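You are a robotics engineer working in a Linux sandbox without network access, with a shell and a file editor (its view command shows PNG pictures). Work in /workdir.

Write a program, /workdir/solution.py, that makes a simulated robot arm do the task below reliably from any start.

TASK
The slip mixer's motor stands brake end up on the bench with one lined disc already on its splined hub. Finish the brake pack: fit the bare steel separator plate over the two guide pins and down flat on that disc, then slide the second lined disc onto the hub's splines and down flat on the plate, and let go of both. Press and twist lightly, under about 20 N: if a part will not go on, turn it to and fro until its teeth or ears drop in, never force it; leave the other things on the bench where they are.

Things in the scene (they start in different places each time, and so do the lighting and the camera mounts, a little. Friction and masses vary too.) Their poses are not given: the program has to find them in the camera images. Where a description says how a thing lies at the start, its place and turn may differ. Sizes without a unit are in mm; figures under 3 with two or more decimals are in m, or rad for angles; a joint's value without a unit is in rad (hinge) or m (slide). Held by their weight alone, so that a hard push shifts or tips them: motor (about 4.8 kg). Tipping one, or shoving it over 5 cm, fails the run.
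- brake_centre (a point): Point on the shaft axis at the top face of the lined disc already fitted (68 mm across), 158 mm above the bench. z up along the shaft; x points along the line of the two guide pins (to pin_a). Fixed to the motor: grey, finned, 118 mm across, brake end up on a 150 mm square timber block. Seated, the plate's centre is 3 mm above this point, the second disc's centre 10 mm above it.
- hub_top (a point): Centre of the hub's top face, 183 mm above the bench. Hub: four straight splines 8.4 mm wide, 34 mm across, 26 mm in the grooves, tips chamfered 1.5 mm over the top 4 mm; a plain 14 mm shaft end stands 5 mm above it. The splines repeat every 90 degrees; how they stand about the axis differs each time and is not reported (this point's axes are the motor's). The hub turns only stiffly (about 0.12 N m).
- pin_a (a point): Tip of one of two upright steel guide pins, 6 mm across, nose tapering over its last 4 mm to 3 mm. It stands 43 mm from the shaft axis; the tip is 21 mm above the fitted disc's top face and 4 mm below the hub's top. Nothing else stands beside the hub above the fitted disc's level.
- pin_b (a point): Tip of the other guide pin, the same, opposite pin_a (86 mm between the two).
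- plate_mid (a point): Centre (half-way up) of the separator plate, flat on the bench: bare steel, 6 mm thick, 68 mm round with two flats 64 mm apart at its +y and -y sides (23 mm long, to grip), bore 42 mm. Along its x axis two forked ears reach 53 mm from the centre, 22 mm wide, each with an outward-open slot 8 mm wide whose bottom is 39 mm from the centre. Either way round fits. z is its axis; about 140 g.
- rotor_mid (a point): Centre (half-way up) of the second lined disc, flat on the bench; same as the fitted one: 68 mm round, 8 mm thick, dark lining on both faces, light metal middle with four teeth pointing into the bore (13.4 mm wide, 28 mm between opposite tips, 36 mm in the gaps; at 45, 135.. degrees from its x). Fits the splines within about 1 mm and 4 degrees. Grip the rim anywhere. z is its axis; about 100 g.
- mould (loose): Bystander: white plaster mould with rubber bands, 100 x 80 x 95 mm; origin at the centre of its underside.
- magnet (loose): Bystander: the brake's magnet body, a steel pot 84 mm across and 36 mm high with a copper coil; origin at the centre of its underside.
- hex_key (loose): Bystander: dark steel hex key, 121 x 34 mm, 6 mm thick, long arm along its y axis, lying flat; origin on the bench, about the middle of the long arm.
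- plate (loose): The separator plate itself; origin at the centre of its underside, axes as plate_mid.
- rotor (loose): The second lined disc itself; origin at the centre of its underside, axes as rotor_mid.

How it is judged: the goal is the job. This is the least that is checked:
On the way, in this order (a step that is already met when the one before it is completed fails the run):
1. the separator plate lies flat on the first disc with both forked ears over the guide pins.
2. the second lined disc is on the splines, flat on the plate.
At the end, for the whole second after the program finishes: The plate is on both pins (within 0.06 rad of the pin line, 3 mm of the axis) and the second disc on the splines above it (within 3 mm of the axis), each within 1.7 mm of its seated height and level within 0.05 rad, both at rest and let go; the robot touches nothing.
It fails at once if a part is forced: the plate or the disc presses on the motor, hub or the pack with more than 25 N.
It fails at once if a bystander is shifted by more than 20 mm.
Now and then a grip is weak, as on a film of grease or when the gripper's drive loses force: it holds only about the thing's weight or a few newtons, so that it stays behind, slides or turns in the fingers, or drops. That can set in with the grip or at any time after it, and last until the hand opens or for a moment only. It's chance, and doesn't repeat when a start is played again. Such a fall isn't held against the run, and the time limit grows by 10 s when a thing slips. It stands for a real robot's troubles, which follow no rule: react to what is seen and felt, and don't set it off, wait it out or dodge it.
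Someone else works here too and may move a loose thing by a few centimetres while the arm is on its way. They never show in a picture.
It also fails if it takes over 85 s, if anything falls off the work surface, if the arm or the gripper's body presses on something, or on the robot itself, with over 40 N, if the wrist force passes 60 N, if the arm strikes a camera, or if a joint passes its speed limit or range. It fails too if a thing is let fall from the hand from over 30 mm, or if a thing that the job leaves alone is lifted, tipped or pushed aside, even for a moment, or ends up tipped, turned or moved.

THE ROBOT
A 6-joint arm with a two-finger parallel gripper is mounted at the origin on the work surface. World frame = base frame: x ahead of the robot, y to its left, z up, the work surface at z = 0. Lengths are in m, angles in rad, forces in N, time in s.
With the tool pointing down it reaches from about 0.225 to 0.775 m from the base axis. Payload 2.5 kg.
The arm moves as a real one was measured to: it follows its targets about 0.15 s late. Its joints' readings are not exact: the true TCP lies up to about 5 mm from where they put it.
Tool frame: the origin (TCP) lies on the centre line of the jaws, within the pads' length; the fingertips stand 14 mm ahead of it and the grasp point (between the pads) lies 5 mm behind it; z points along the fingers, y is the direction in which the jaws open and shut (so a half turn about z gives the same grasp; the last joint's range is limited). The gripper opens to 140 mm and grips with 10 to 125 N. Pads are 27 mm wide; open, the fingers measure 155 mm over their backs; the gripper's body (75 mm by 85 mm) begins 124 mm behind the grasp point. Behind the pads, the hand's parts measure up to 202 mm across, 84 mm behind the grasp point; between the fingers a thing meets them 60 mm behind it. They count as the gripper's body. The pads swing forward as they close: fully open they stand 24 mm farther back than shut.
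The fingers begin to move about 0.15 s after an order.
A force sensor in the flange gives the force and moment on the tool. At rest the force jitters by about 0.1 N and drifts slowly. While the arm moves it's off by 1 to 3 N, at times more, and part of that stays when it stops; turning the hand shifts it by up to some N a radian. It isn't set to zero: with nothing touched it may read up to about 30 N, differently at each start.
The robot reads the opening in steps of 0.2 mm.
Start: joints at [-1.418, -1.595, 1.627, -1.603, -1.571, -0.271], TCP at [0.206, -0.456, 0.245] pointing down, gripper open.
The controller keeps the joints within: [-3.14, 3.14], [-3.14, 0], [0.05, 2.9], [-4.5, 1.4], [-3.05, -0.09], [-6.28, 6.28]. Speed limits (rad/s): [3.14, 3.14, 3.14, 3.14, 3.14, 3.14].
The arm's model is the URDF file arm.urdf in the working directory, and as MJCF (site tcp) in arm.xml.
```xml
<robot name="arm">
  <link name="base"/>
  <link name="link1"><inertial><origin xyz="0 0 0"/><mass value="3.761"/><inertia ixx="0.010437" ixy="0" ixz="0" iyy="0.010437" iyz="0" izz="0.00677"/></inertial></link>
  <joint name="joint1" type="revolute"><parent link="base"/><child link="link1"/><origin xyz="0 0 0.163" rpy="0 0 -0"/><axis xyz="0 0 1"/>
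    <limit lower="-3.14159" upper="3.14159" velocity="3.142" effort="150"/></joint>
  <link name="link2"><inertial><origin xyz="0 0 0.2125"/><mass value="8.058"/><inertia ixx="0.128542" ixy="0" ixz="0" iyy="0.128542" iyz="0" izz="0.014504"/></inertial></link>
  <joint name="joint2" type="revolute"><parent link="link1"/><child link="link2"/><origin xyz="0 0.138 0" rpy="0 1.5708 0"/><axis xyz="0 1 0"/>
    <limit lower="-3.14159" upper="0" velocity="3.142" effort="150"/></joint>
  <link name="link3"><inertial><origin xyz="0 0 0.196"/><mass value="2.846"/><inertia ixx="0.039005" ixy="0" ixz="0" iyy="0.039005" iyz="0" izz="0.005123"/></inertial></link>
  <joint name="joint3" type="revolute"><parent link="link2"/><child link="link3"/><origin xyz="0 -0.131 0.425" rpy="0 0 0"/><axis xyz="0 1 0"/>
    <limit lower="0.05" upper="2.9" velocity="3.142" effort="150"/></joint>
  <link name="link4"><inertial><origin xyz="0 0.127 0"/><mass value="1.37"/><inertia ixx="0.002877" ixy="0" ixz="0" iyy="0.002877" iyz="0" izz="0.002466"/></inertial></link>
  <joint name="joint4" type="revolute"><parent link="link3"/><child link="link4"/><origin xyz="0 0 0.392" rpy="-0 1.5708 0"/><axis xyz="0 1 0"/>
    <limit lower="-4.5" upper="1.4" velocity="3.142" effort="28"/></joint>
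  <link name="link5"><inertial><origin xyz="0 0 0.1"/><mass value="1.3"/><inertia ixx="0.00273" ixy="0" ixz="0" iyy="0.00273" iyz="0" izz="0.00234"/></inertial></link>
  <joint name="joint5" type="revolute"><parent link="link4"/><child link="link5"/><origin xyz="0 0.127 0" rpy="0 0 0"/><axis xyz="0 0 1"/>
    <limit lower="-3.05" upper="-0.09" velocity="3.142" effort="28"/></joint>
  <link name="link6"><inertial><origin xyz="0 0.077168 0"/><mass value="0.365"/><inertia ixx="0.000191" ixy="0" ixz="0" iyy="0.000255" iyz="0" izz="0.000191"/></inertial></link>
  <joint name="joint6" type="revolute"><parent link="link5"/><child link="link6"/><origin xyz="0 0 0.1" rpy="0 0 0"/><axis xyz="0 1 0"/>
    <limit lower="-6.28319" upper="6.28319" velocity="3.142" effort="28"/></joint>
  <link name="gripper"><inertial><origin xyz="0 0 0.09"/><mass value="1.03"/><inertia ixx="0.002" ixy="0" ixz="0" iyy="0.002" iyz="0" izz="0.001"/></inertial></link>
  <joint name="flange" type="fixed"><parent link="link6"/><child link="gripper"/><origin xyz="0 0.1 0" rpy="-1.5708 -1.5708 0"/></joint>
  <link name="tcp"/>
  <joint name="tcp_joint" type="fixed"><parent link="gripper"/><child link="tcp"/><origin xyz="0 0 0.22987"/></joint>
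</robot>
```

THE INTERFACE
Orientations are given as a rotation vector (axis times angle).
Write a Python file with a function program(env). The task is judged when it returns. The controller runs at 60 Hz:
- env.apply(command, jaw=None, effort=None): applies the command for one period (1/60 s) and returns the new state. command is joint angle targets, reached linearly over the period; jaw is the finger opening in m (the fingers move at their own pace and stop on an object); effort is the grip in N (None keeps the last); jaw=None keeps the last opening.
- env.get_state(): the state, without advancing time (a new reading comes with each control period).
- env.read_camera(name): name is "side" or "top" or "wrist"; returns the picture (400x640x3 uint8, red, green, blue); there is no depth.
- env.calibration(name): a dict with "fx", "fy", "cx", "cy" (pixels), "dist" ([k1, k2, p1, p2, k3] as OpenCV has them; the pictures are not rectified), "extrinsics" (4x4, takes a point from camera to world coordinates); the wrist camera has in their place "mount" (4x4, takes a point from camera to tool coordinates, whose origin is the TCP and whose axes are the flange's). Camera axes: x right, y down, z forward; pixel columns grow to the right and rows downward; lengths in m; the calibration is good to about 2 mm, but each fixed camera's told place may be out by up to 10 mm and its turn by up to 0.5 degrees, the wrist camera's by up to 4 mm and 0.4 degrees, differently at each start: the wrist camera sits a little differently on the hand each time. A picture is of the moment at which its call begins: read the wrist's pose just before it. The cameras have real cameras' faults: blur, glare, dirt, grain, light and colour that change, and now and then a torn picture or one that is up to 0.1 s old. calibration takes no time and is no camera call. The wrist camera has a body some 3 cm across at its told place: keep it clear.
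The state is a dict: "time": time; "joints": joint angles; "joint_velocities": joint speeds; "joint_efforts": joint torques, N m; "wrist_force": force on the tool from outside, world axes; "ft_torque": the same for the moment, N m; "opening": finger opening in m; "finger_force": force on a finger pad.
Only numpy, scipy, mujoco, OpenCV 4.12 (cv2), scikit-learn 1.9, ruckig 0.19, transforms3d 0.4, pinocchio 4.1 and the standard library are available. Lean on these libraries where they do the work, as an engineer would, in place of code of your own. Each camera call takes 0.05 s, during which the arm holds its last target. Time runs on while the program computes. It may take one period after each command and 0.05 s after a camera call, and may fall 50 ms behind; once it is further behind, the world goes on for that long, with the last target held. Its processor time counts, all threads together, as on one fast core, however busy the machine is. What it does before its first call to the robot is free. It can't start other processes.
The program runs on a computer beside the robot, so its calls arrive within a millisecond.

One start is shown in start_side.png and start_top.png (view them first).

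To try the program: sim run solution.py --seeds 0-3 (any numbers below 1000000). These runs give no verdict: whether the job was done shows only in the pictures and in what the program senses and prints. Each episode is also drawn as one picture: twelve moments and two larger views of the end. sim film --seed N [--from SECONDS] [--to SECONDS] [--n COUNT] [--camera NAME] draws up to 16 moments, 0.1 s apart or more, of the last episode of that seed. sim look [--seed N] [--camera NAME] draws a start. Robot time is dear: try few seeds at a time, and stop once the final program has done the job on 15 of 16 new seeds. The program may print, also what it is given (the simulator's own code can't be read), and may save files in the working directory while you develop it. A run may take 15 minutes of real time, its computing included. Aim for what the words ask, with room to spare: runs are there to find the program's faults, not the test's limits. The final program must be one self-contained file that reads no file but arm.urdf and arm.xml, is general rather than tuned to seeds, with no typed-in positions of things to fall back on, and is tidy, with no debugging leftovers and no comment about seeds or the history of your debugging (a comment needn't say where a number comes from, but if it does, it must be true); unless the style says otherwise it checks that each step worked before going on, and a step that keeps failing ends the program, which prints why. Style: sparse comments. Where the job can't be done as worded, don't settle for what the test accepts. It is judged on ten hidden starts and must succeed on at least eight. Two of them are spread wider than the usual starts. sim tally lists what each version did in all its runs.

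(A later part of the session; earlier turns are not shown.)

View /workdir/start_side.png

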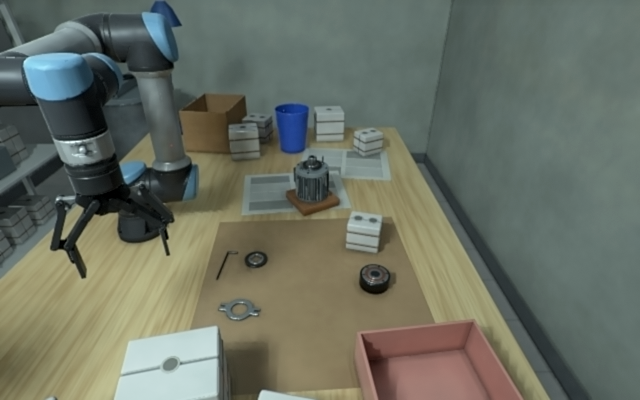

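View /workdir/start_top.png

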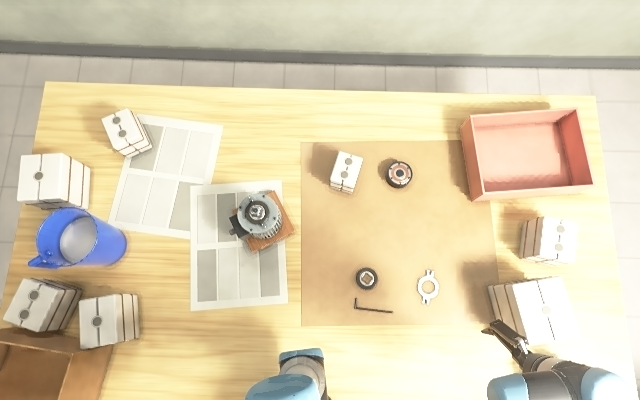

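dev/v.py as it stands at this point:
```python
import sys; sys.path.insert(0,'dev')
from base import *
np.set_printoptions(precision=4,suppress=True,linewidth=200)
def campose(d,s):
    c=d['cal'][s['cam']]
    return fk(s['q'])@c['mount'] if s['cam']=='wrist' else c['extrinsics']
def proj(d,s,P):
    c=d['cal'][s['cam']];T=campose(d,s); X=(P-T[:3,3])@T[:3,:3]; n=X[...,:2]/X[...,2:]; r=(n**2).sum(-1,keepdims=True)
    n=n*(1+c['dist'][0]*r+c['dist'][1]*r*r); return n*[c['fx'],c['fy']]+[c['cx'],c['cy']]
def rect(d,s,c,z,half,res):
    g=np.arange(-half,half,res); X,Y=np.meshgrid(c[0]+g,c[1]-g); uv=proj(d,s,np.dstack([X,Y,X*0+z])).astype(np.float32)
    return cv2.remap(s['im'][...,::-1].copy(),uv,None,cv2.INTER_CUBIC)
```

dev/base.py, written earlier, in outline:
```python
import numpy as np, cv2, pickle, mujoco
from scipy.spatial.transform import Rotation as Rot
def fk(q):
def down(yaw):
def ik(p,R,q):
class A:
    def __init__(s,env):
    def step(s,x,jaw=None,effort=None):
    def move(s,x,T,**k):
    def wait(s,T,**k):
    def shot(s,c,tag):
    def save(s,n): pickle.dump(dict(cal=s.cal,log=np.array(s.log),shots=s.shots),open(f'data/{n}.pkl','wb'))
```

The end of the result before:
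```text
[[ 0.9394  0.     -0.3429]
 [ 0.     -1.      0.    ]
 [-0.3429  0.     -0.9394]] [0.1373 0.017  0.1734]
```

```bash
cd /workdir; sim run dev/p2.py --seeds 0; python - <<'E'
import sys; sys.path.insert(0,'dev')
from v import *
d=pickle.load(open('data/p2.pkl','rb')); S={s['tag']:s for s in d['shots']}; print(list(S))
def crop(k,P,h=60):
    u,v=proj(d,S[k],np.array(P)); return cv2.resize(cv2.getRectSubPix(S[k]['im'][...,::-1].copy(),(2*h,2*h),(u,v)),(480,480),interpolation=cv2.INTER_CUBIC)
m=(.506,.19,.165)
ims=[crop('c0',m),crop('c1',m,90),crop('c2',m,100),crop('c4',m),crop('over',m),crop('pnear',m,90),crop('pover',m),crop('rover',m)]
ims+=[crop(k,(.581,-.295,.006)) for k in('poff','pgrip')]+[crop('pheld',(.581,-.295,.056))]
ims+=[crop(k,(.5246,-.009,.008)) for k in('roff','ron','rgrip')]+[crop('rheld',(.5246,-.009,.058))]
ims+=[cv2.resize(S['c2']['im'][...,::-1],(480,480))]
cv2.imwrite('data/m.png',np.vstack([np.hstack(ims[i*4:i*4+4]) for i in range(4)]))
E
```

View /workdir/data/m.png

```text
seed 0: ran (40.23 s)
  peaks (forces smoothed over 0.04 s; joint_speed as a share of its limit): {'wrist_N': 14.74, 'joint_speed': 0.41}
  printed:
    c0 [0.4365 0.173  0.2128]
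    c1 [0.3687 0.173  0.1593]
    c2 [0.3687 0.173  0.1293]
    c3 [0.3687 0.173  0.1693]
    c4 [0.4386 0.2138 0.2328]
    p touch 0.010624195001461917
    {'time': 18.3333, 'joints': array([-0.677 , -1.0874,  1.6078, -2.0924, -1.5708, -0.6169]), 'joint_velocities': array([-0.0001,  0.    , -0.0001,  0.0008, -0.0006,  0.0004]), 'joint_efforts': array([  0.199 , -38.7807, -18.5929,  -2.1669,  -0.019 ,  -0.0045]), 'wrist_force': array([  3.3723,  14.5078, -23.9174]), 'ft_torque': array([0.302 , 0.0133, 0.0169]), 'finger_force': 51.504054457736856, 'opening': 0.060378}
    {'time': 19.4833, 'joints': array([-0.6769, -1.1394,  1.5464, -1.9775, -1.5708, -0.6169]), 'joint_velocities': array([-0.    , -0.0002, -0.0008,  0.001 ,  0.    , -0.0001]), 'joint_efforts': array([ -0.0004, -42.0698, -22.6805,  -2.7883,   0.0003,   0.0019]), 'wrist_force': array([  3.4595,  15.5484, -30.8867]), 'ft_torque': array([ 0.2597, -0.0506,  0.0125]), 'finger_force': 50.955908652487096, 'opening': 0.060378}
    r touch 0.009350416721509408
    {'time': 34.9833, 'joints': array([-0.2754, -1.3498,  1.9911, -2.2137, -1.5707, -0.2754]), 'joint_velocities': array([ 0.    ,  0.0003, -0.0005,  0.    , -0.    ,  0.0007]), 'joint_efforts': array([ -0.0716, -25.6425, -16.6334,  -2.1371,  -0.166 ,   0.027 ]), 'wrist_force': array([  2.9714,  14.8736, -20.1272]), 'ft_torque': array([0.492 , 0.1824, 0.0241]), 'finger_force': 50.9281302013369, 'opening': 0.064206}
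    {'time': 36.1333, 'joints': array([-0.2754, -1.4181,  1.9254, -2.0778, -1.5708, -0.2754]), 'joint_velocities': array([-0.0003, -0.0013, -0.001 ,  0.0019, -0.0004,  0.0002]), 'joint_efforts': array([ -0.0008, -28.5913, -21.5445,  -2.7571,  -0.0014,  -0.0052]), 'wrist_force': array([  3.1799,  14.5956, -29.2888]), 'ft_torque': array([ 0.2367, -0.0566, -0.0005]), 'finger_force': 52.98902459748206, 'opening': 0.062466}
seed 0 drawn, picture: /workdir/pics/film_3_0.png
1 run
['c0', 'c1', 'c2', 'c3', 'c4', 'over', 'poff', 'pon', 'pgrip', 'pheld', 'pnear', 'pover', 'roff', 'ron', 'rgrip', 'rheld', 'rover']
```

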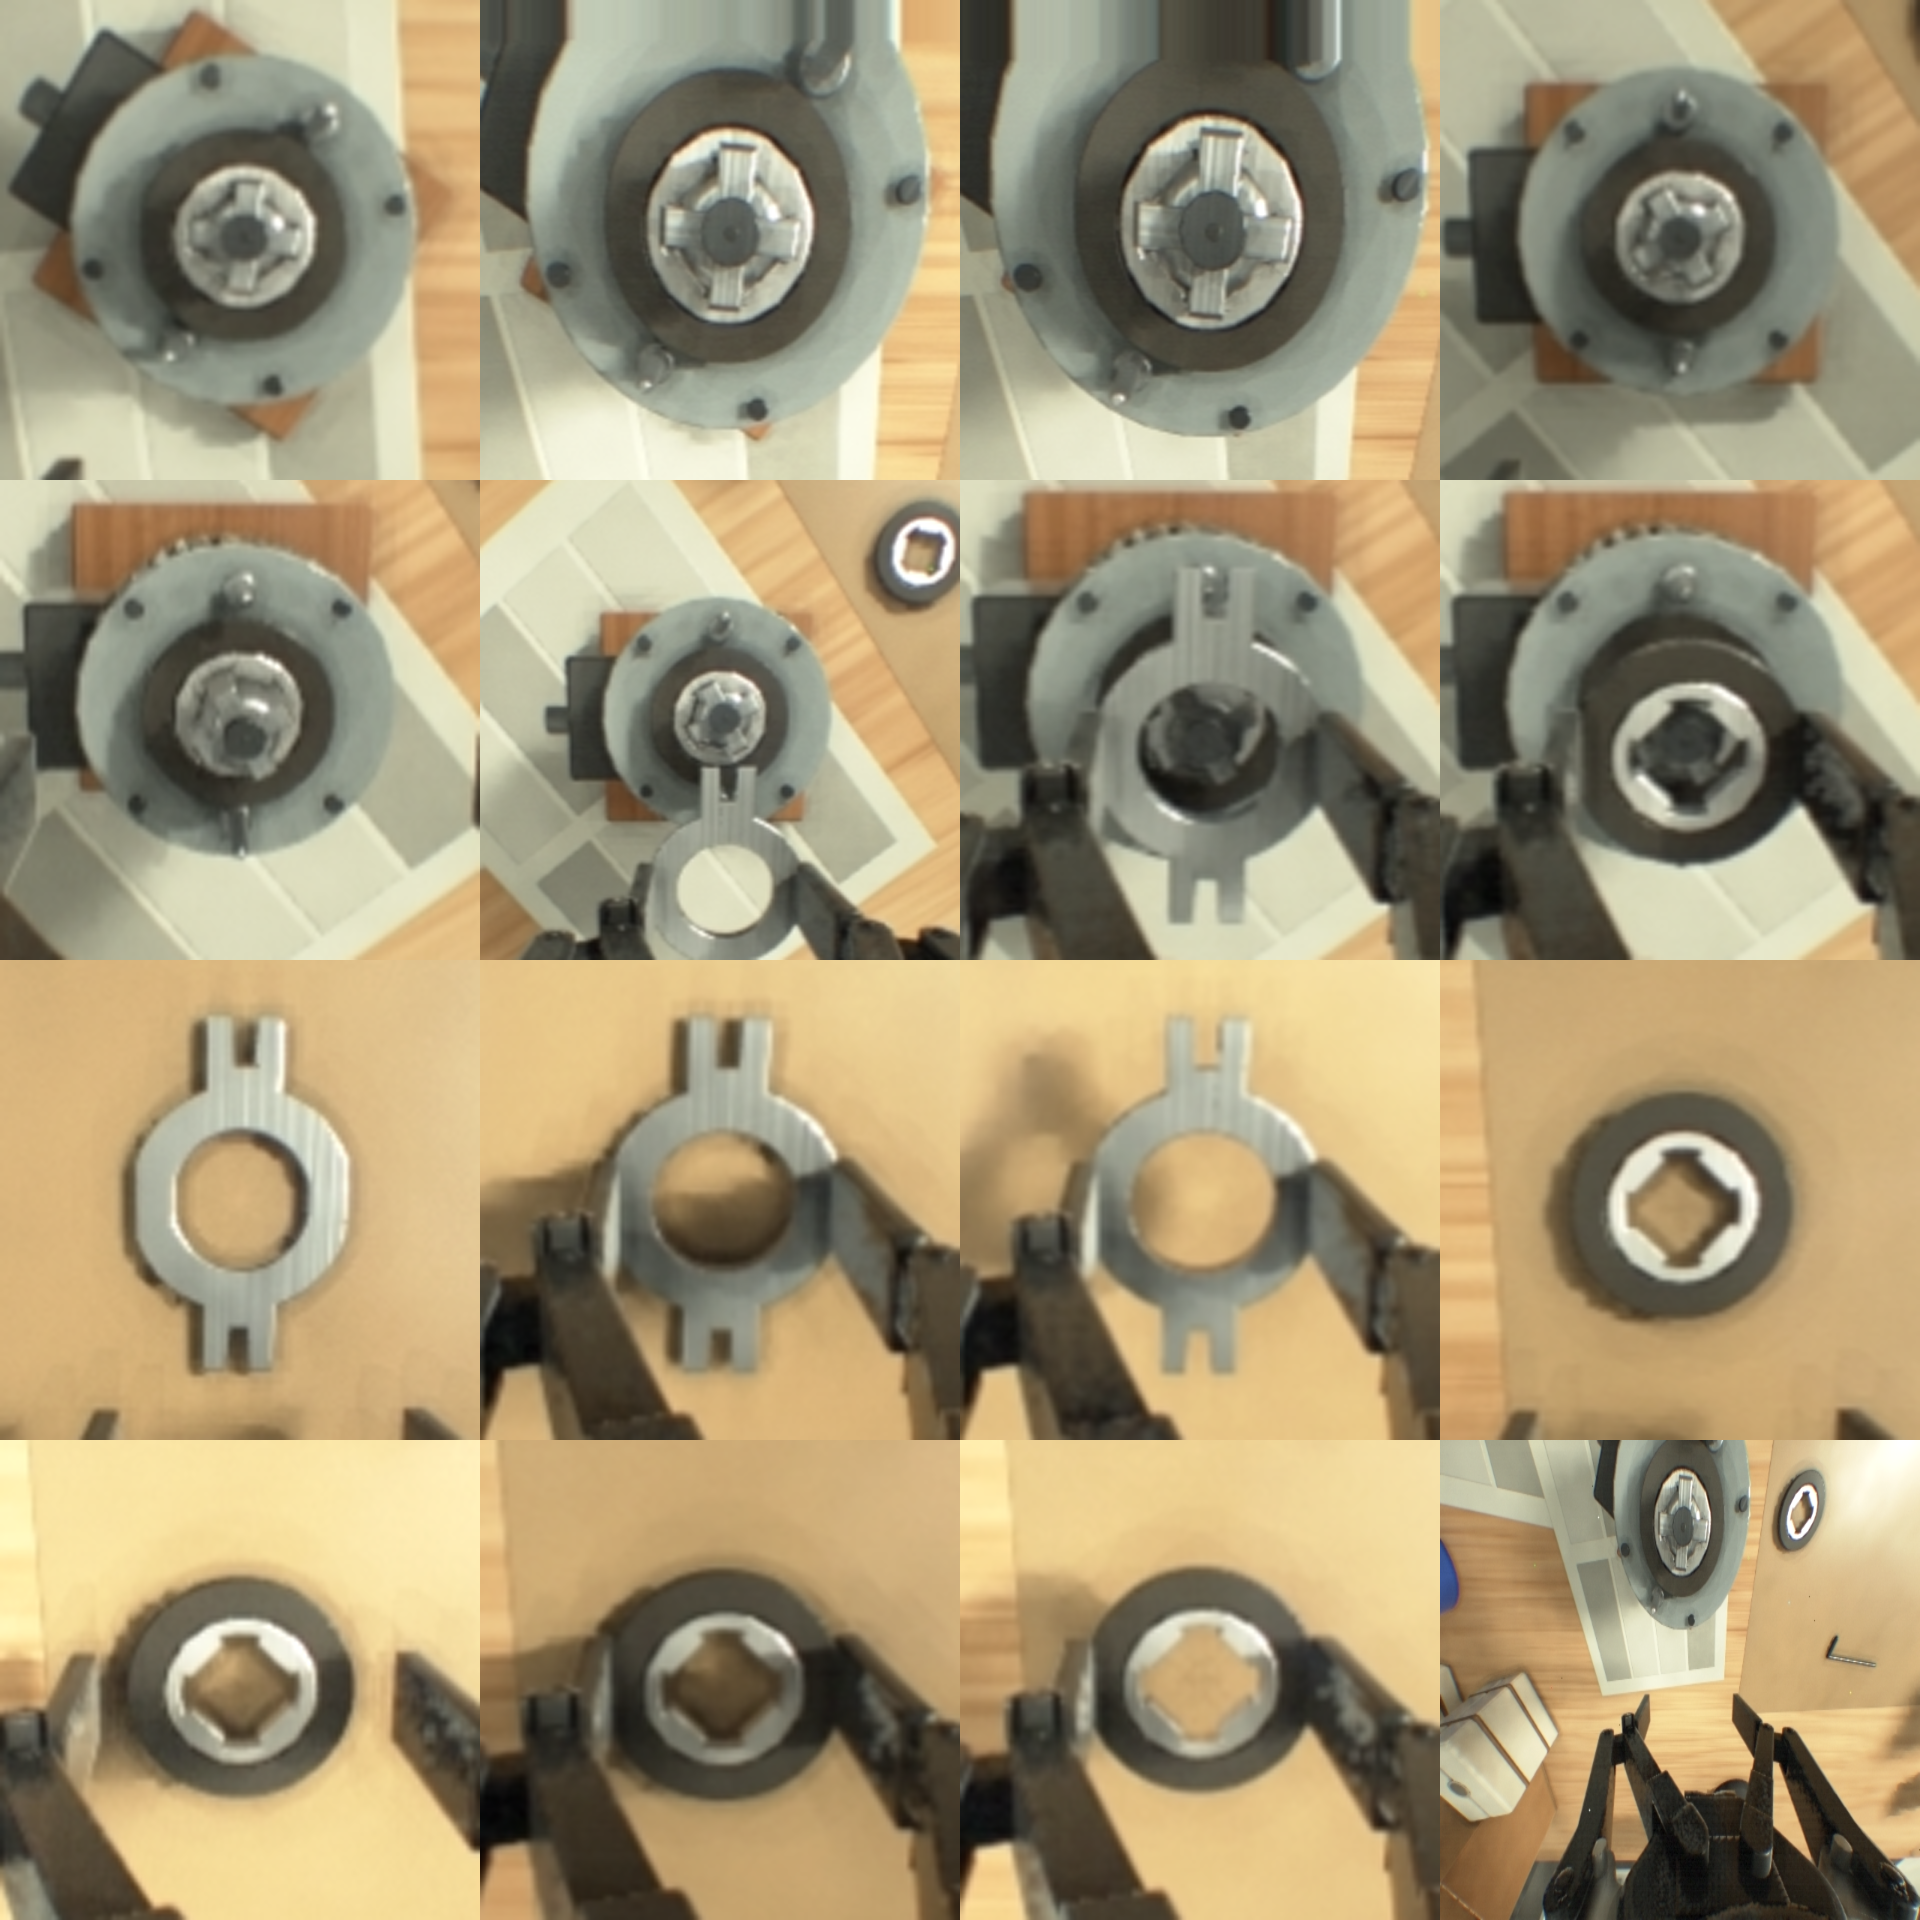

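```bash
cd /workdir; cat > dev/a_vision.py <<'E'
"""Finishes a motor's brake pack: separator plate onto the pins, then the lined disc onto the splines.

Parts are found by fitting edge models to the pictures. The brake and the part in the hand are both
measured with the wrist camera, so that its errors cancel, and the last millimetres go by feel.
"""
from dataclasses import dataclass

import cv2
import mujoco
import numpy as np
from scipy.optimize import least_squares
from scipy.spatial.transform import Rotation

MM = 1e-3
DT = 1 / 60
QUARTER = np.pi / 2

DISC_TOP = 158 * MM
PIN_TOP = 179 * MM
HUB_TOP = 183 * MM
FLANGE_TOP = 146 * MM


class Failure(Exception):
    """A step did not work."""


# ---------------------------------------------------------------- geometry

def pose(position, yaw=0.0):
    return transform([*position, 0, 0, yaw])


def transform(vector):
    matrix = np.eye(4)
    matrix[:3, :3] = cv2.Rodrigues(np.array(vector[3:], float))[0]
    matrix[:3, 3] = vector[:3]
    return matrix


def yaw_of(matrix):
    return np.arctan2(matrix[1, 0], matrix[0, 0])


def tilt_of(matrix):
    return np.arccos(min(1.0, abs(matrix[2, 2])))


def nearest(angle, period, to):
    """The equivalent of angle, modulo period, that is closest to `to`."""
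    return to + (angle - to + period / 2) % period - period / 2


def heading(yaw):
    return np.array([np.cos(yaw), np.sin(yaw)])


# ---------------------------------------------------------------- edge models
# One row per edge point: x, y, z, normal x, normal y, shade (+1 brighter along the normal, -1 darker,
# 0 either) and the depth of the wall below the edge. The builders take mm; z = 0 is the top face.

def edge_rows(xy, normals, z, shade, wall):
    count = len(xy)
    return np.column_stack([xy * MM, np.full(count, z * MM), normals,
                            np.full(count, shade), np.full(count, wall * MM)])


def arc(radius, start=0, stop=360, centre=(0, 0), z=0, shade=0, wall=0, inward=False, step=2.0):
    count = max(2, round(np.radians(stop - start) * radius / step))
    normals = heading(np.radians(start + (np.arange(count) + 0.5) / count * (stop - start))).T
    return edge_rows(centre + radius * normals, -normals if inward else normals, z, shade, wall)


def line(start, stop, z=0, shade=0, wall=0, step=1.5):
    """A straight edge with its normal to the right of the direction of travel."""
    along = np.subtract(stop, start)
    count = max(1, round(np.linalg.norm(along) / step))
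    normal = np.array([along[1], -along[0]]) / np.linalg.norm(along)
    return edge_rows(start + np.outer((np.arange(count) + 0.5) / count, along),
                     np.tile(normal, (count, 1)), z, shade, wall)


def repeated(times, *edges):
    copies = []
    for k in range(times):
        copy = np.vstack(edges)
        turn = pose([0, 0, 0], 2 * np.pi * k / times)[:2, :2]
        copy[:, :2], copy[:, 3:5] = copy[:, :2] @ turn.T, copy[:, 3:5] @ turn.T
        copies.append(copy)
    return np.vstack(copies)


@dataclass
class Shape:
    name: str
    top: float            # height of the top face where it normally lies
    period: float         # turn after which it looks the same
    rings: np.ndarray     # round edges, which give its centre
    marks: np.ndarray     # edges that give its turn
    width: float = 0.0    # across the grip

    @property
    def edges(self):
        return np.vstack([self.rings, self.marks])


LINING = np.vstack([arc(34, shade=1, wall=8), arc(22, shade=-1, step=1.5)])
PLATE = Shape("plate", 6 * MM, np.pi, width=64 * MM,
              rings=np.vstack([arc(21, wall=6, inward=True),
                               repeated(4, arc(34, 22, 68, wall=6))]),
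              marks=repeated(2, line((10, 32), (-10, 32), wall=6, step=2.5),
                             line((34, -11), (52, -11), wall=6), line((52, 11), (34, 11), wall=6),
                             line((53, -10), (53, -5), wall=6), line((53, 5), (53, 10), wall=6),
                             line((52, -4), (41, -4), wall=6), line((41, 4), (52, 4), wall=6),
                             line((39, -2.5), (39, 2.5), wall=6)))
DISC = Shape("disc", 8 * MM, QUARTER, width=68 * MM, rings=LINING,
             marks=repeated(4, line((13.9, 5.9), (5.9, 13.9), step=1.2)[:, :] * [1, 1, 1, -1, -1, 1, 1],
                            arc(18, -14, 14, inward=True, step=1.5)))
MOTOR = Shape("motor", DISC_TOP, QUARTER, rings=LINING,
              marks=np.vstack([arc(59, z=-12, step=4),
                               repeated(4, arc(3, centre=(36.8, 36.8), z=-9, shade=1, wall=3, step=1))]))
SPLINES = repeated(4, line((8.5, -4.2), (16, -4.2), step=0.5), line((16, 4.2), (8.5, 4.2), step=0.5))


# ---------------------------------------------------------------- vision

def channels(picture):
    """Brightness and warmth: steel differs from the bench in the one or the other."""
    return cv2.transform(picture.astype(np.float32), np.array([[0.3, 0.4, 0.3], [0.7, 0, -0.7]]))


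def edge_field(image):
    """Per pixel, the brightness gradient and the doubled edge angle, both near unit length on edges."""
    smooth = cv2.GaussianBlur(image, (0, 0), 0.7)
    gx, gy = (cv2.Sobel(smooth, cv2.CV_32F, *order, scale=1 / 8) for order in ((1, 0), (0, 1)))
    xx, yy, xy = ((a * b) @ np.ones(2, np.float32) for a, b in ((gx, gx), (gy, gy), (gx, gy)))
    energy = xx + yy
    energy += 4 + 4 * np.median(energy[::4, ::4])
    size = np.sqrt(energy)
    return cv2.merge([gx[..., 0] / size, gy[..., 0] / size, (xx - yy) / energy, 2 * xy / energy])


def edge_code(normals, shade):
    """What edge_field holds on an ideal edge."""
    nx, ny = normals[..., 0], normals[..., 1]
    either = shade == 0
    return np.stack([shade * nx, shade * ny, either * (nx * nx - ny * ny), either * 2 * nx * ny], -1)


def sample(image, pixels, interpolation=cv2.INTER_LINEAR):
    return cv2.remap(image, pixels.astype(np.float32), None, interpolation, borderMode=cv2.BORDER_REPLICATE)


class View:
    """A picture and where it was taken from; `tool` and `opening` are given for the wrist camera."""

    def __init__(self, picture, calibration, camera, tool=None, opening=0.0):
        self.image = channels(picture)
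        self.field = edge_field(self.image)
        self.focal = np.array([calibration["fx"], calibration["fy"]])
        self.centre = np.array([calibration["cx"], calibration["cy"]])
        self.k1, self.k2 = calibration["dist"][:2]
        self.camera, self.tool, self.opening = camera, tool, opening

    def project(self, points, camera=None):
        camera = self.camera if camera is None else camera
        local = (points - camera[:3, 3]) @ camera[:3, :3]
        flat = local[..., :2] / np.maximum(local[..., 2:], 0.01)
        r2 = flat[..., :1] ** 2 + flat[..., 1:] ** 2
        return flat * (1 + r2 * (self.k1 + self.k2 * r2)) * self.focal + self.centre

    def sees(self, points):
        """Which points are in the picture and not behind the fingers."""
        pixels = self.project(points)
        u, v = pixels[..., 0], pixels[..., 1]
        seen = (u > 3) & (v > 3) & (u < self.image.shape[1] - 4) & (v < self.image.shape[0] - 4)
        if self.tool is None:
            return seen
        eye = (self.camera[:3, 3] - self.tool[:3, 3]) @ self.tool[:3, :3]
        rays = (points - self.camera[:3, 3]) @ self.tool[:3, :3]
        at_tips = eye + rays * (8 * MM - eye[2]) / np.maximum(rays[..., 2:], 0.01)
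        x, y = at_tips[..., 0], at_tips[..., 1]
        between = (abs(y - 0.28 * (13.5 * MM - x)) < self.opening / 2 - 2 * MM) & (x > -90 * MM)
        return seen & (between | (x > 17 * MM))

    def outline(self, edges, placed):
        """World points, image normals and visibility of edges; placed may be a stack of poses."""
        turn, origin = np.swapaxes(placed[..., :3, :3], -1, -2), placed[..., None, :3, 3]
        points = edges[:, :3] @ turn + origin
        normals = edges[:, 3:5] @ turn[..., :2, :]
        facing = ((self.camera[:3, 3] - points) * normals).sum(-1) > 0
        points = points - (facing * edges[:, 6])[..., None] * turn[..., 2:, :]
        tangents = (edges[:, [4, 3]] * [-1, 1]) @ turn[..., :2, :]
        along = self.project(points + MM * tangents) - self.project(points)
        across = along[..., ::-1] * [-1, 1] / (np.linalg.norm(along, axis=-1, keepdims=True) + 1e-9)
        return points, across, self.sees(points)

    def match(self, edges, placed):
        """How well the picture shows these edges there: 1 is perfect, 0 is chance."""
        points, across, seen = self.outline(edges, placed.reshape(-1, 4, 4))
        agreement = (sample(self.field, self.project(points)) * edge_code(across, edges[:, 5])).sum(-1)
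        scores = (agreement * seen).sum(-1) / np.maximum(seen.sum(-1), 0.6 * len(edges))
        return scores.reshape(placed.shape[:-2])

    def trace(self, edges, placed, reach):
        """Finds each edge within reach pixels: model points, pixels found, weighted normals."""
        points, across, seen = self.outline(edges, placed)
        pixels = self.project(points)
        steps = np.arange(-reach - 1, reach + 1.01, 0.25)
        profile = sample(self.image, pixels[:, None] + steps[:, None] * across[:, None], cv2.INTER_CUBIC)
        slope, steps = profile[:, 6:] - profile[:, :-6], steps[3:-3]
        strength = np.linalg.norm(slope, axis=-1) * (slope[..., 0] * edges[:, 5:6] >= 0)
        peaks = (strength[:, 1:-1] >= strength[:, :-2]) & (strength[:, 1:-1] > strength[:, 2:])
        best = np.argmax(peaks * strength[:, 1:-1] * np.exp(-0.5 * (steps[1:-1] / reach * 1.5) ** 2), axis=1)
        rows = np.arange(len(edges))
        before, peak, after = (strength[rows, best + k] for k in range(3))
        shift = steps[best + 1] + 0.25 * np.clip((after - before) / (4 * peak - 2 * before - 2 * after + 1e-6), -1, 1)
        weight = seen * peaks[rows, best] * peak / (peak + 15)
        local = (points - placed[:3, 3]) @ placed[:3, :3]
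        return local, pixels + shift[:, None] * across, across * weight[:, None]

    def plan(self, low, high, z, step):
        """The picture as seen from straight above on the plane at height z: image, visibility, points."""
        x, y = np.meshgrid(np.arange(low[0], high[0], step), np.arange(low[1], high[1], step))
        points = np.dstack([x, y, np.full_like(x, z)])
        return sample(self.image, self.project(points)), self.sees(points), points


FLAT = np.array([20 * MM, 20 * MM, 3 * MM, 1e-4, 1e-4, 0.3])
LOOSE = np.array([5 * MM, 5 * MM, 5 * MM, 0.1, 0.1, 0.2])
MOUNT_ERROR = np.array([3 * MM] * 3 + [0.004] * 3)


def fit(views, edges, guess, spread=FLAT, mount_spread=None, reaches=(3, 2, 1.5)):
    """Refines a pose, and on request the wrist camera's mount: returns (pose, mount correction)."""
    sigma = spread if mount_spread is None else np.r_[spread, mount_spread]

    def unpack(x):
        return guess @ transform(x[:6] * spread), (np.eye(4) if len(x) == 6 else transform(x[6:] * sigma[6:]))

    def residuals(x, traces):
        placed, correction = unpack(x)
        misses = np.concatenate([
            ((view.project(local @ placed[:3, :3].T + placed[:3, 3], view.camera @ correction) - found)
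             * normals).sum(1) for view, (local, found, normals) in zip(views, traces)])
        return np.r_[np.sign(misses) * np.sqrt(np.log1p((misses / 0.35) ** 2)) * 0.7, x]

    x = np.zeros(len(sigma))
    for reach in reaches:
        placed, correction = unpack(x)
        traces = [view.trace(edges, view.camera @ np.linalg.inv(view.camera @ correction) @ placed, reach)
                  for view in views]
        x = least_squares(residuals, x, args=(traces,), method="lm", xtol=1e-3, ftol=1e-3).x
    return unpack(x)


def best_turn(view, edges, placed, period):
    angles = np.arange(0, period, np.radians(1.5))
    turned = placed @ np.array([pose([0, 0, 0], angle) for angle in angles])
    return turned[np.argmax(view.match(edges, turned))]


def search(view, shape, low, high, z, count, spread=FLAT):
    """The likeliest poses of a level shape within a box, as (score, pose), best first."""
    step = np.clip(0.8 * (view.camera[2, 3] - z) / view.focal[0], MM, 2 * MM)
    half = int(36 * MM / step) + 1
    image, seen, points = view.plan(np.subtract(low, half * step), np.add(high, half * step), z, step)
    kernel = np.zeros((2 * half + 1, 2 * half + 1, 4), np.float32)
    cells = np.round(shape.rings[:, :2] / step).astype(int) + half
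    np.add.at(kernel, (cells[:, 1], cells[:, 0]), edge_code(shape.rings[:, 3:5], shape.rings[:, 5]))
    votes = cv2.matchTemplate(edge_field(image) * seen[..., None], kernel, cv2.TM_CCORR)
    found = []
    for _ in range(count):
        column, row = cv2.minMaxLoc(votes)[3]
        cv2.circle(votes, (column, row), int(12 * MM / step), -1e6, -1)
        placed = fit([view], shape.rings, pose(points[row + half, column + half]), spread, reaches=(2,))[0]
        placed = best_turn(view, shape.marks, placed, shape.period)
        placed = fit([view], shape.edges, placed, spread, reaches=(2, 1.5))[0]
        found.append((float(view.match(shape.edges, placed)), placed))
    return sorted(found, key=lambda item: -item[0])
E
cat > dev/t1.py <<'E'
import sys,time; sys.path.insert(0,'dev')
from a_vision import *
import base,pickle
np.set_printoptions(precision=4,suppress=True,linewidth=200)
def mk(d,s):
    c=d['cal'][s['cam']]
    if s['cam']=='wrist':
        T=base.fk(s['q']); return View(s['im'],c,T@c['mount'],T,s['op'])
    return View(s['im'],c,c['extrinsics'])
def draw(v,im,edges,P,size=480,half=.075):
    c=v.project(P[:3,3]); h=np.linalg.norm(v.project(P[:3,3]+v.camera[:3,0]*half)-c); k=size/2/h
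    A=np.array([[k,0,size/2-k*c[0]],[0,k,size/2-k*c[1]]]); o=cv2.warpAffine(im[...,::-1].copy(),A,(size,size),flags=cv2.INTER_CUBIC)
    pts,ac,seen=v.outline(edges,P)
    for p,s in zip(v.project(pts)@A[:,:2].T+A[:,2],seen): cv2.circle(o,tuple(np.round(p*8).astype(int)),8,(0,255,0) if s else (0,0,255),-1,cv2.LINE_AA,3)
    return o
def sheet(ims,n=4,f='data/m.png'):
    ims=ims+[ims[0]*0]*(-len(ims)%n); cv2.imwrite(f,np.vstack([np.hstack(ims[i:i+n]) for i in range(0,len(ims),n)]))
if __name__=='__main__':
    d1=pickle.load(open('data/p1.pkl','rb')); d=pickle.load(open('data/p2.pkl','rb')); S={s['tag']:s for s in d1['shots'][:3]+d['shots']}
    V={k:mk(d,s) for k,s in S.items()}
    for k in('top','survey'):
        for sh in(MOTOR,PLATE,DISC):
            t=time.time(); r=search(V[k],sh,(.25,-.55),(.78,.45),sh.top,4); print(k,sh.name,round(time.time()-t,3),[(round(s,2),P[:3,3]) for s,P in r[:3]],yaw_of(r[0][1]))
    ims=[]
    for k,sh,c,z in [(k,MOTOR,(.5,.19),.158) for k in('c0','c1','c2','c3','c4','over')]+[('poff',PLATE,(.58,-.29),.006),('pon',PLATE,(.58,-.29),.006),('pheld',PLATE,(.58,-.29),.056),('roff',DISC,(.52,-.01),.008),('ron',DISC,(.52,-.01),.008),('rheld',DISC,(.52,-.01),.058)]:
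        t=time.time(); s,P=search(V[k],sh,np.subtract(c,.04),np.add(c,.04),z,1)[0]; print(k,round(time.time()-t,3),round(s,2),P[:3,3],yaw_of(P)); ims.append(draw(V[k],S[k]['im'],sh.edges,P))
    sheet(ims)
E
python dev/t1.py
```

View /workdir/data/m.png

```text
top motor 0.454 [(0.88, array([0.5146, 0.1878, 0.16  ])), (0.43, array([ 0.5001, -0.0105,  0.1556])), (0.29, array([ 0.644 , -0.0415,  0.1581]))] 0.9860865717229811
top plate 0.38 [(0.8, array([ 0.5846, -0.2966,  0.0033])), (0.4, array([0.5422, 0.2247, 0.0069])), (0.38, array([ 0.5268, -0.0081,  0.0094]))] 3.0619503374951633
top disc 0.433 [(0.89, array([ 0.5269, -0.0091,  0.0084])), (0.44, array([ 0.6863, -0.0475,  0.0079])), (0.39, array([ 0.5847, -0.2831,  0.008 ]))] 0.03171815440894103
survey motor 0.814 [(0.65, array([0.5082, 0.186 , 0.1639])), (0.28, array([ 0.6577, -0.2341,  0.1562])), (0.27, array([ 0.5496, -0.2411,  0.1653]))] 0.990378499838458
survey plate 0.421 [(0.89, array([ 0.5818, -0.2982,  0.0014])), (0.42, array([ 0.5222, -0.01  ,  0.0142])), (0.31, array([ 0.7349, -0.2868,  0.0128]))] -0.07476476776414259
survey disc 0.45 [(0.9, array([ 0.522 , -0.0096,  0.014 ])), (0.39, array([ 0.5819, -0.2823,  0.0071])), (0.38, array([0.4533, 0.3447, 0.0065]))] 0.030311490714827465
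c0 0.092 0.85 [0.5067 0.1887 0.1609] 0.9888716264396316
c1 0.104 0.79 [0.5075 0.1878 0.1612] 0.9855722887736055
c2 0.105 0.76 [0.5074 0.1876 0.1613] 0.9918575619829982
c3 0.097 0.78 [0.5074 0.1878 0.1615] 0.9884765969668929
c4 0.083 0.85 [0.5065 0.19   0.1608] 0.9897662831987775
over 0.072 0.89 [0.5068 0.19   0.1615] 0.989950429314671
poff 0.069 0.91 [ 0.5805 -0.2955  0.0107] 3.0684323860198974
pon 0.078 0.85 [ 0.5802 -0.2949  0.0101] 3.068530526808475
pheld 0.075 0.85 [ 0.5804 -0.2958  0.0589] 3.0636603434718137
roff 0.067 0.83 [ 0.5219 -0.0094  0.0112] 0.034526673614627856
ron 0.079 0.85 [ 0.5217 -0.0091  0.0104] 0.023001320076316615
rheld 0.086 0.89 [ 0.5217 -0.0097  0.0535] -0.0681994915352829
```

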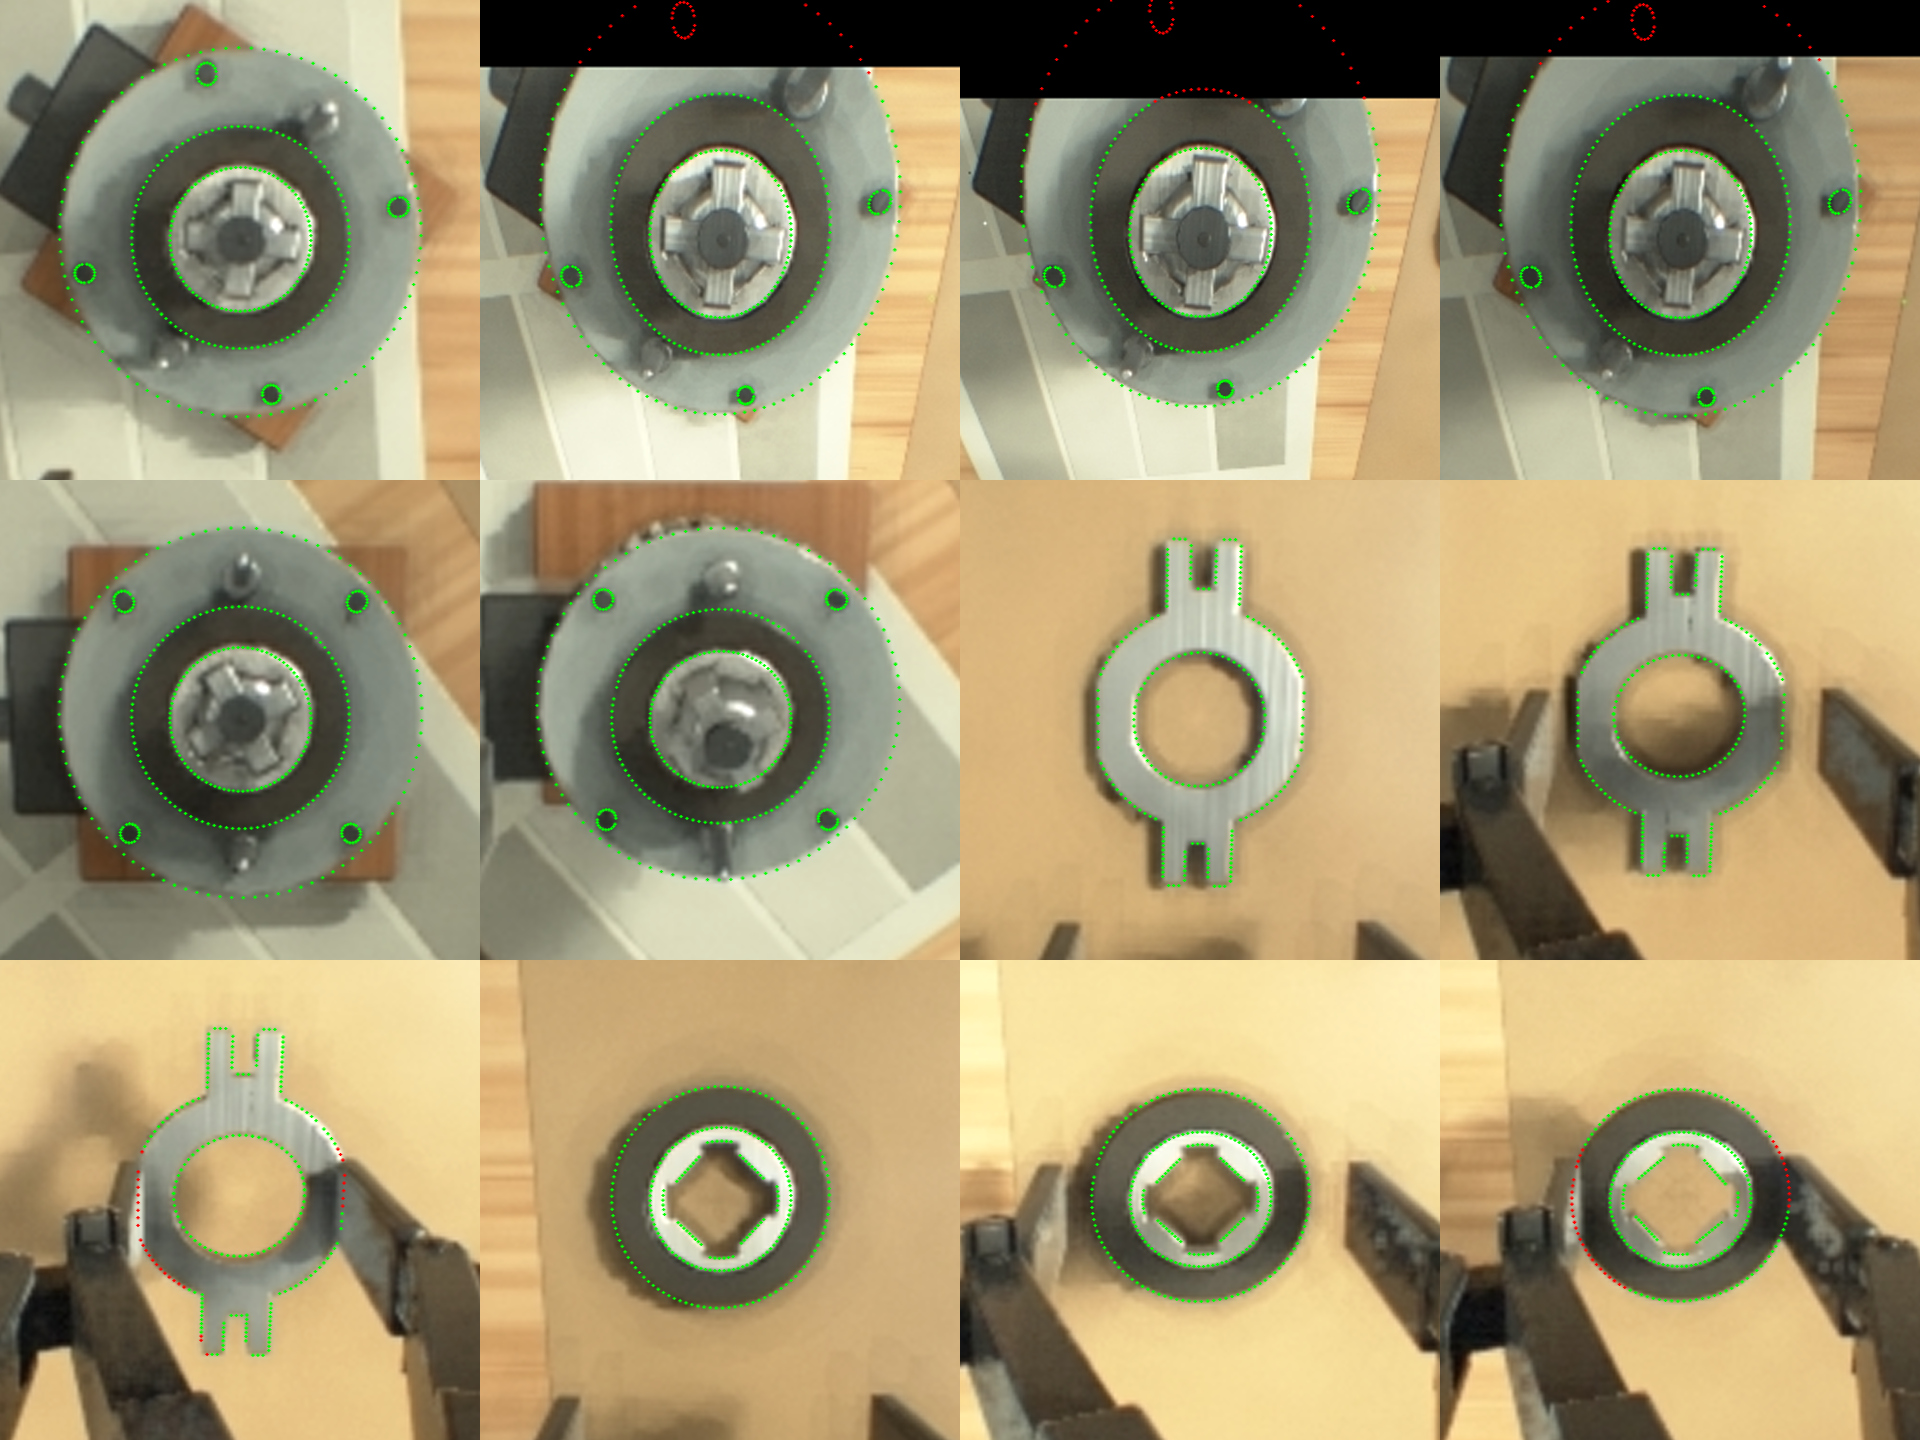

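```bash
cd /workdir; cat > dev/t2.py <<'E'
from t1 import *
d1=pickle.load(open('data/p1.pkl','rb')); d=pickle.load(open('data/p2.pkl','rb')); S={s['tag']:s for s in d1['shots'][:3]+d['shots']}
V={k:mk(d,s) for k,s in S.items()}
vs=[V[k] for k in('c0','c1','c2','c3','c4','over')]
P=search(vs[0],MOTOR,(.48,.16),(.53,.22),.158,1)[0][1]
P,C=fit(vs,MOTOR.edges,P,FLAT,MOUNT_ERROR); print(P[:3,3],yaw_of(P),C[:3,3],cv2.Rodrigues(C[:3,:3])[0].ravel())
def model(g):
    ri,rf,zf,rb,zb,sb=g
    return np.vstack([arc(34,shade=1,wall=8),arc(ri,shade=-1,step=ri*2*np.pi/90),arc(rf,z=zf,step=rf*2*np.pi/90),repeated(4,arc(sb,centre=(rb/2**.5,)*2,z=zb,shade=1,wall=3,step=sb*2*np.pi/18))])
g=np.array([22,59,-12,52,-9,3.]);x=np.zeros(12)
vs.append(V['survey'])
for it in range(4):
    P1=P@transform(x[:6]*FLAT);C1=C@transform(x[6:]*MOUNT_ERROR);E=model(g)
    tr=[v.trace(E,v.camera@np.linalg.inv(v.camera@C1)@P1,2) for v in vs]
    def f(p):
        P1=P@transform(p[:6]*FLAT);C1=C@transform(p[6:12]*MOUNT_ERROR);dE=model(p[12:])[:,:3]-E[:,:3]
        return np.r_[np.concatenate([((v.project((l+dE)@P1[:3,:3].T+P1[:3,3],v.camera@C1)-fo)*n).sum(1) for v,(l,fo,n) in zip(vs,tr)]),p[:12]*.3]
    r=least_squares(f,np.r_[x,g],loss='cauchy',f_scale=.35); x=r.x[:12]; g=r.x[12:]; print(g,P1[:3,3],C1[:3,3],np.median(abs(r.fun)))
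for k,sh,c,z in [('pgrip',PLATE,(.58,-.29),.006),('pheld',PLATE,(.58,-.29),.056),('pnear',PLATE,(.446,.23),.207),('pover',PLATE,(.506,.19),.197),('ron',DISC,(.52,-.01),.008),('rgrip',DISC,(.52,-.01),.008),('rheld',DISC,(.52,-.01),.058),('rover',DISC,(.506,.19),.2)]:
    s,P=search(V[k],sh,np.subtract(c,.02),np.add(c,.02),z,1)[0]; P=fit([V[k]],sh.edges,P,LOOSE)[0]
    G=np.diag([1,-1,-1,1])@np.linalg.inv(V[k].tool)@P; print(k,round(s,2),V[k].match(sh.edges,P),G[:3,3]*1e3,np.degrees(yaw_of(G)),np.degrees(G[:2,2]))
L=d['log']; i=np.searchsorted(L[:,0],33.9); print(L[i:i+130:3][:,[0,3,8,9,10,11,12,13,14,15,16]])
E
python dev/t2.py
```

```text
[0.5086 0.1898 0.159 ] 0.9923986115234378 [-0.0029 -0.0024  0.0014] [-0.0012  0.0071 -0.002 ]
[ 22.3717  58.5937 -12.6966  52.2663  -9.3937   3.3828] [0.5086 0.1898 0.159 ] [-0.0029 -0.0024  0.0014] 0.14381092708766452
[ 22.3845  58.6197 -12.9107  52.2606  -9.3363   3.3932] [0.5089 0.1897 0.1596] [-0.0026 -0.0021  0.0008] 0.14716328407608928
[ 22.3852  58.7023 -13.1514  52.2603  -9.3207   3.3953] [0.509  0.1897 0.1596] [-0.0025 -0.0021  0.0008] 0.1466031578403158
[ 22.3848  58.7632 -13.364   52.2595  -9.3323   3.3932] [0.509  0.1897 0.1596] [-0.0026 -0.0021  0.0008] 0.1466840249809228
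pgrip 0.84 0.8427004870383105 [-1.018  -1.2331 -4.9223] 179.278253964416 [-0.7376 -2.8948]
pheld 0.85 0.8474427232594778 [ 0.0536 -0.6285 -2.3027] 179.36308523888528 [-2.3673 -0.4372]
pnear 0.84 0.8398557499299691 [-0.7728 -0.9326 -6.1617] 179.37258647253216 [ 0.5651 -0.524 ]
pover 0.77 0.7804666204262937 [-0.7879 -1.0033 -7.1209] 179.21104443500954 [ 1.8779 -0.5395]
ron 0.85 0.8506286786091433 [ -2.9923  -0.1946 -15.2225] 0.9431113453096251 [ 1.468 -0.687]
rgrip 0.89 0.8864776920449063 [-2.9613 -0.9541 -3.4544] 1.5493185881368783 [ 1.6689 -1.3392]
rheld 0.89 0.8920260362110487 [ -3.1456  -0.8465 -10.8978] -2.3764901534372465 [ 2.4296 -0.495 ]
rover 0.7 0.702751168888403 [-1.8794 -0.7436 -6.7768] 89.26831302950295 [-1.3817 -1.528 ]
[[ 33.9      0.0129   0.0122   3.7608  14.3991 -27.5232   0.2473  -0.058   -0.0029   0.084    0.    ]
 [ 33.95     0.0129   0.0125   3.3337  14.518  -27.6178   0.2486  -0.0455   0.0119   0.084    0.    ]
 [ 34.       0.0129   0.0127   3.6305  14.3352 -27.7717   0.2405  -0.0609   0.0096   0.084    0.    ]
 [ 34.05     0.0129   0.0128   3.3209  14.5768 -28.011    0.2502  -0.0568   0.0053   0.084    0.    ]
 [ 34.1      0.0129   0.0128   3.4027  14.5991 -28.2691   0.2484  -0.0434  -0.0004   0.084    0.    ]
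 [ 34.15     0.0129   0.0128   3.8092  14.6734 -28.156    0.2463  -0.066   -0.012    0.0816   0.    ]
 [ 34.2      0.0129   0.0128   3.5235  14.7239 -28.3803   0.2475  -0.0587   0.009    0.0699   0.    ]
 [ 34.25     0.0129   0.0134   2.1538  14.8028 -19.7942   0.6297   0.3779   0.0282   0.0642  51.0264]
 [ 34.3      0.0129   0.0134   2.8693  14.7021 -20.0916   0.474    0.2219   0.0298   0.0642  50.9297]
 [ 34.35     0.0129   0.0134   3.1275  14.7957 -20.1123   0.4883   0.1898   0.0246   0.0642  50.93  ]
 [ 34.4      0.0129   0.0134   3.1103  14.8266 -20.2944   0.4904   0.1976   0.0247   0.0642  50.9294]
 [ 34.45     0.0129   0.0134   2.767   14.6935 -20.1515   0.4966   0.1899   0.0254   0.0642  50.9289]
 [ 34.5      0.0129   0.0134   2.883   14.8199 -19.9634   0.4942   0.1931   0.032    0.0642  50.9284]
 [ 34.55     0.0129   0.0134   2.9598  14.7742 -20.1511   0.4996   0.1887   0.0327   0.0642  50.9282]
 [ 34.6      0.0129   0.0134   2.8566  14.8483 -20.1392   0.4777   0.1965   0.0247   0.0642  50.9288]
 [ 34.65     0.0129   0.0134   2.9527  14.6818 -19.966    0.4892   0.1948   0.027    0.0642  50.928 ]
 [ 34.7      0.0129   0.0134   3.0105  14.8926 -20.1272   0.4848   0.189    0.0314   0.0642  50.9281]
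 [ 34.75     0.0129   0.0134   3.0296  14.8804 -20.1883   0.49     0.1861   0.0336   0.0642  50.9281]
 [ 34.8      0.0129   0.0134   2.7784  14.9904 -20.2777   0.4895   0.1902   0.0268   0.0642  50.9281]
 [ 34.85     0.0129   0.0134   3.0634  14.8177 -20.3091   0.4829   0.1797   0.0349   0.0642  50.928 ]
 [ 34.9      0.0129   0.0134   2.6871  14.5195 -20.1493   0.4838   0.1968   0.0268   0.0642  50.9281]
 [ 34.95     0.0129   0.0134   2.9829  14.742  -20.1404   0.4862   0.1842   0.0294   0.0642  50.9281]
 [ 35.05     0.0129   0.0134   2.914   14.7682 -20.2274   0.4844   0.1933   0.0278   0.0642  50.9281]
 [ 35.1      0.0132   0.0134   3.1211  14.8469 -20.118    0.4746   0.1608   0.0241   0.0642  50.9209]
 [ 35.15     0.0146   0.0135   4.4497  14.4389 -23.8813   0.3536  -0.3076   0.0011   0.0642  50.6343]
 [ 35.2      0.0174   0.0136   3.2152  14.9915 -29.7957   0.2557  -0.0585   0.0112   0.064   50.6423]
 [ 35.25     0.0216   0.0144   3.0407  14.2482 -29.2393   0.2499  -0.0607   0.0085   0.0661  18.6293]
 [ 35.3      0.0271   0.0164   2.039   14.6584 -28.6985   0.2559  -0.033    0.0039   0.0666  10.5947]
 [ 35.35     0.0334   0.0197   3.8332  14.5126 -28.3585   0.2391  -0.0189  -0.0062   0.0635  36.7479]
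 [ 35.4      0.0401   0.0241   3.325   14.727  -31.019    0.2359  -0.0615  -0.002    0.0625  52.9787]
 [ 35.45     0.0466   0.0295   2.6977  14.246  -29.9902   0.2529  -0.0595   0.0088   0.0625  52.9842]
 [ 35.5      0.0524   0.0355   3.094   14.2375 -28.8179   0.2485  -0.0673  -0.0034   0.0625  52.9882]
 [ 35.55     0.057    0.0416   3.8691  14.0105 -29.0091   0.2537  -0.0667  -0.0041   0.0625  52.9926]
 [ 35.6      0.0603   0.0474   3.245   14.9762 -29.6635   0.2468  -0.0638   0.0158   0.0625  52.996 ]
 [ 35.65     0.0622   0.0524   3.949   15.0985 -29.6577   0.2482  -0.0776  -0.0038   0.0625  52.9993]
 [ 35.7      0.0628   0.0564   2.8745  14.8796 -29.1856   0.2596  -0.0435   0.0148   0.0625  53.0004]
 [ 35.75     0.0629   0.0592   3.2978  15.0942 -29.4698   0.2464  -0.049    0.0082   0.0625  53.    ]
 [ 35.8      0.0629   0.0609   3.3744  14.7894 -29.5039   0.2433  -0.0464   0.0094   0.0625  52.9966]
 [ 35.85     0.0629   0.0618   2.7223  14.9918 -29.4851   0.2446  -0.0297   0.0239   0.0625  52.9922]
 [ 35.9      0.0629   0.0623   2.9054  14.5807 -29.0904   0.2592  -0.0463   0.0035   0.0625  52.9907]
 [ 35.95     0.0629   0.0625   3.1046  14.9793 -29.2543   0.249   -0.0355   0.0115   0.0625  52.9898]
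 [ 36.       0.0629   0.0626   3.0816  14.6577 -29.0304   0.2512  -0.0507   0.0064   0.0625  52.9893]
 [ 36.05     0.0629   0.0627   3.274   14.5401 -29.2537   0.2466  -0.0521   0.017    0.0625  52.9893]
 [ 36.1      0.0629   0.0627   3.1776  14.6366 -29.156    0.2482  -0.0549   0.0039   0.0625  52.9887]]
```

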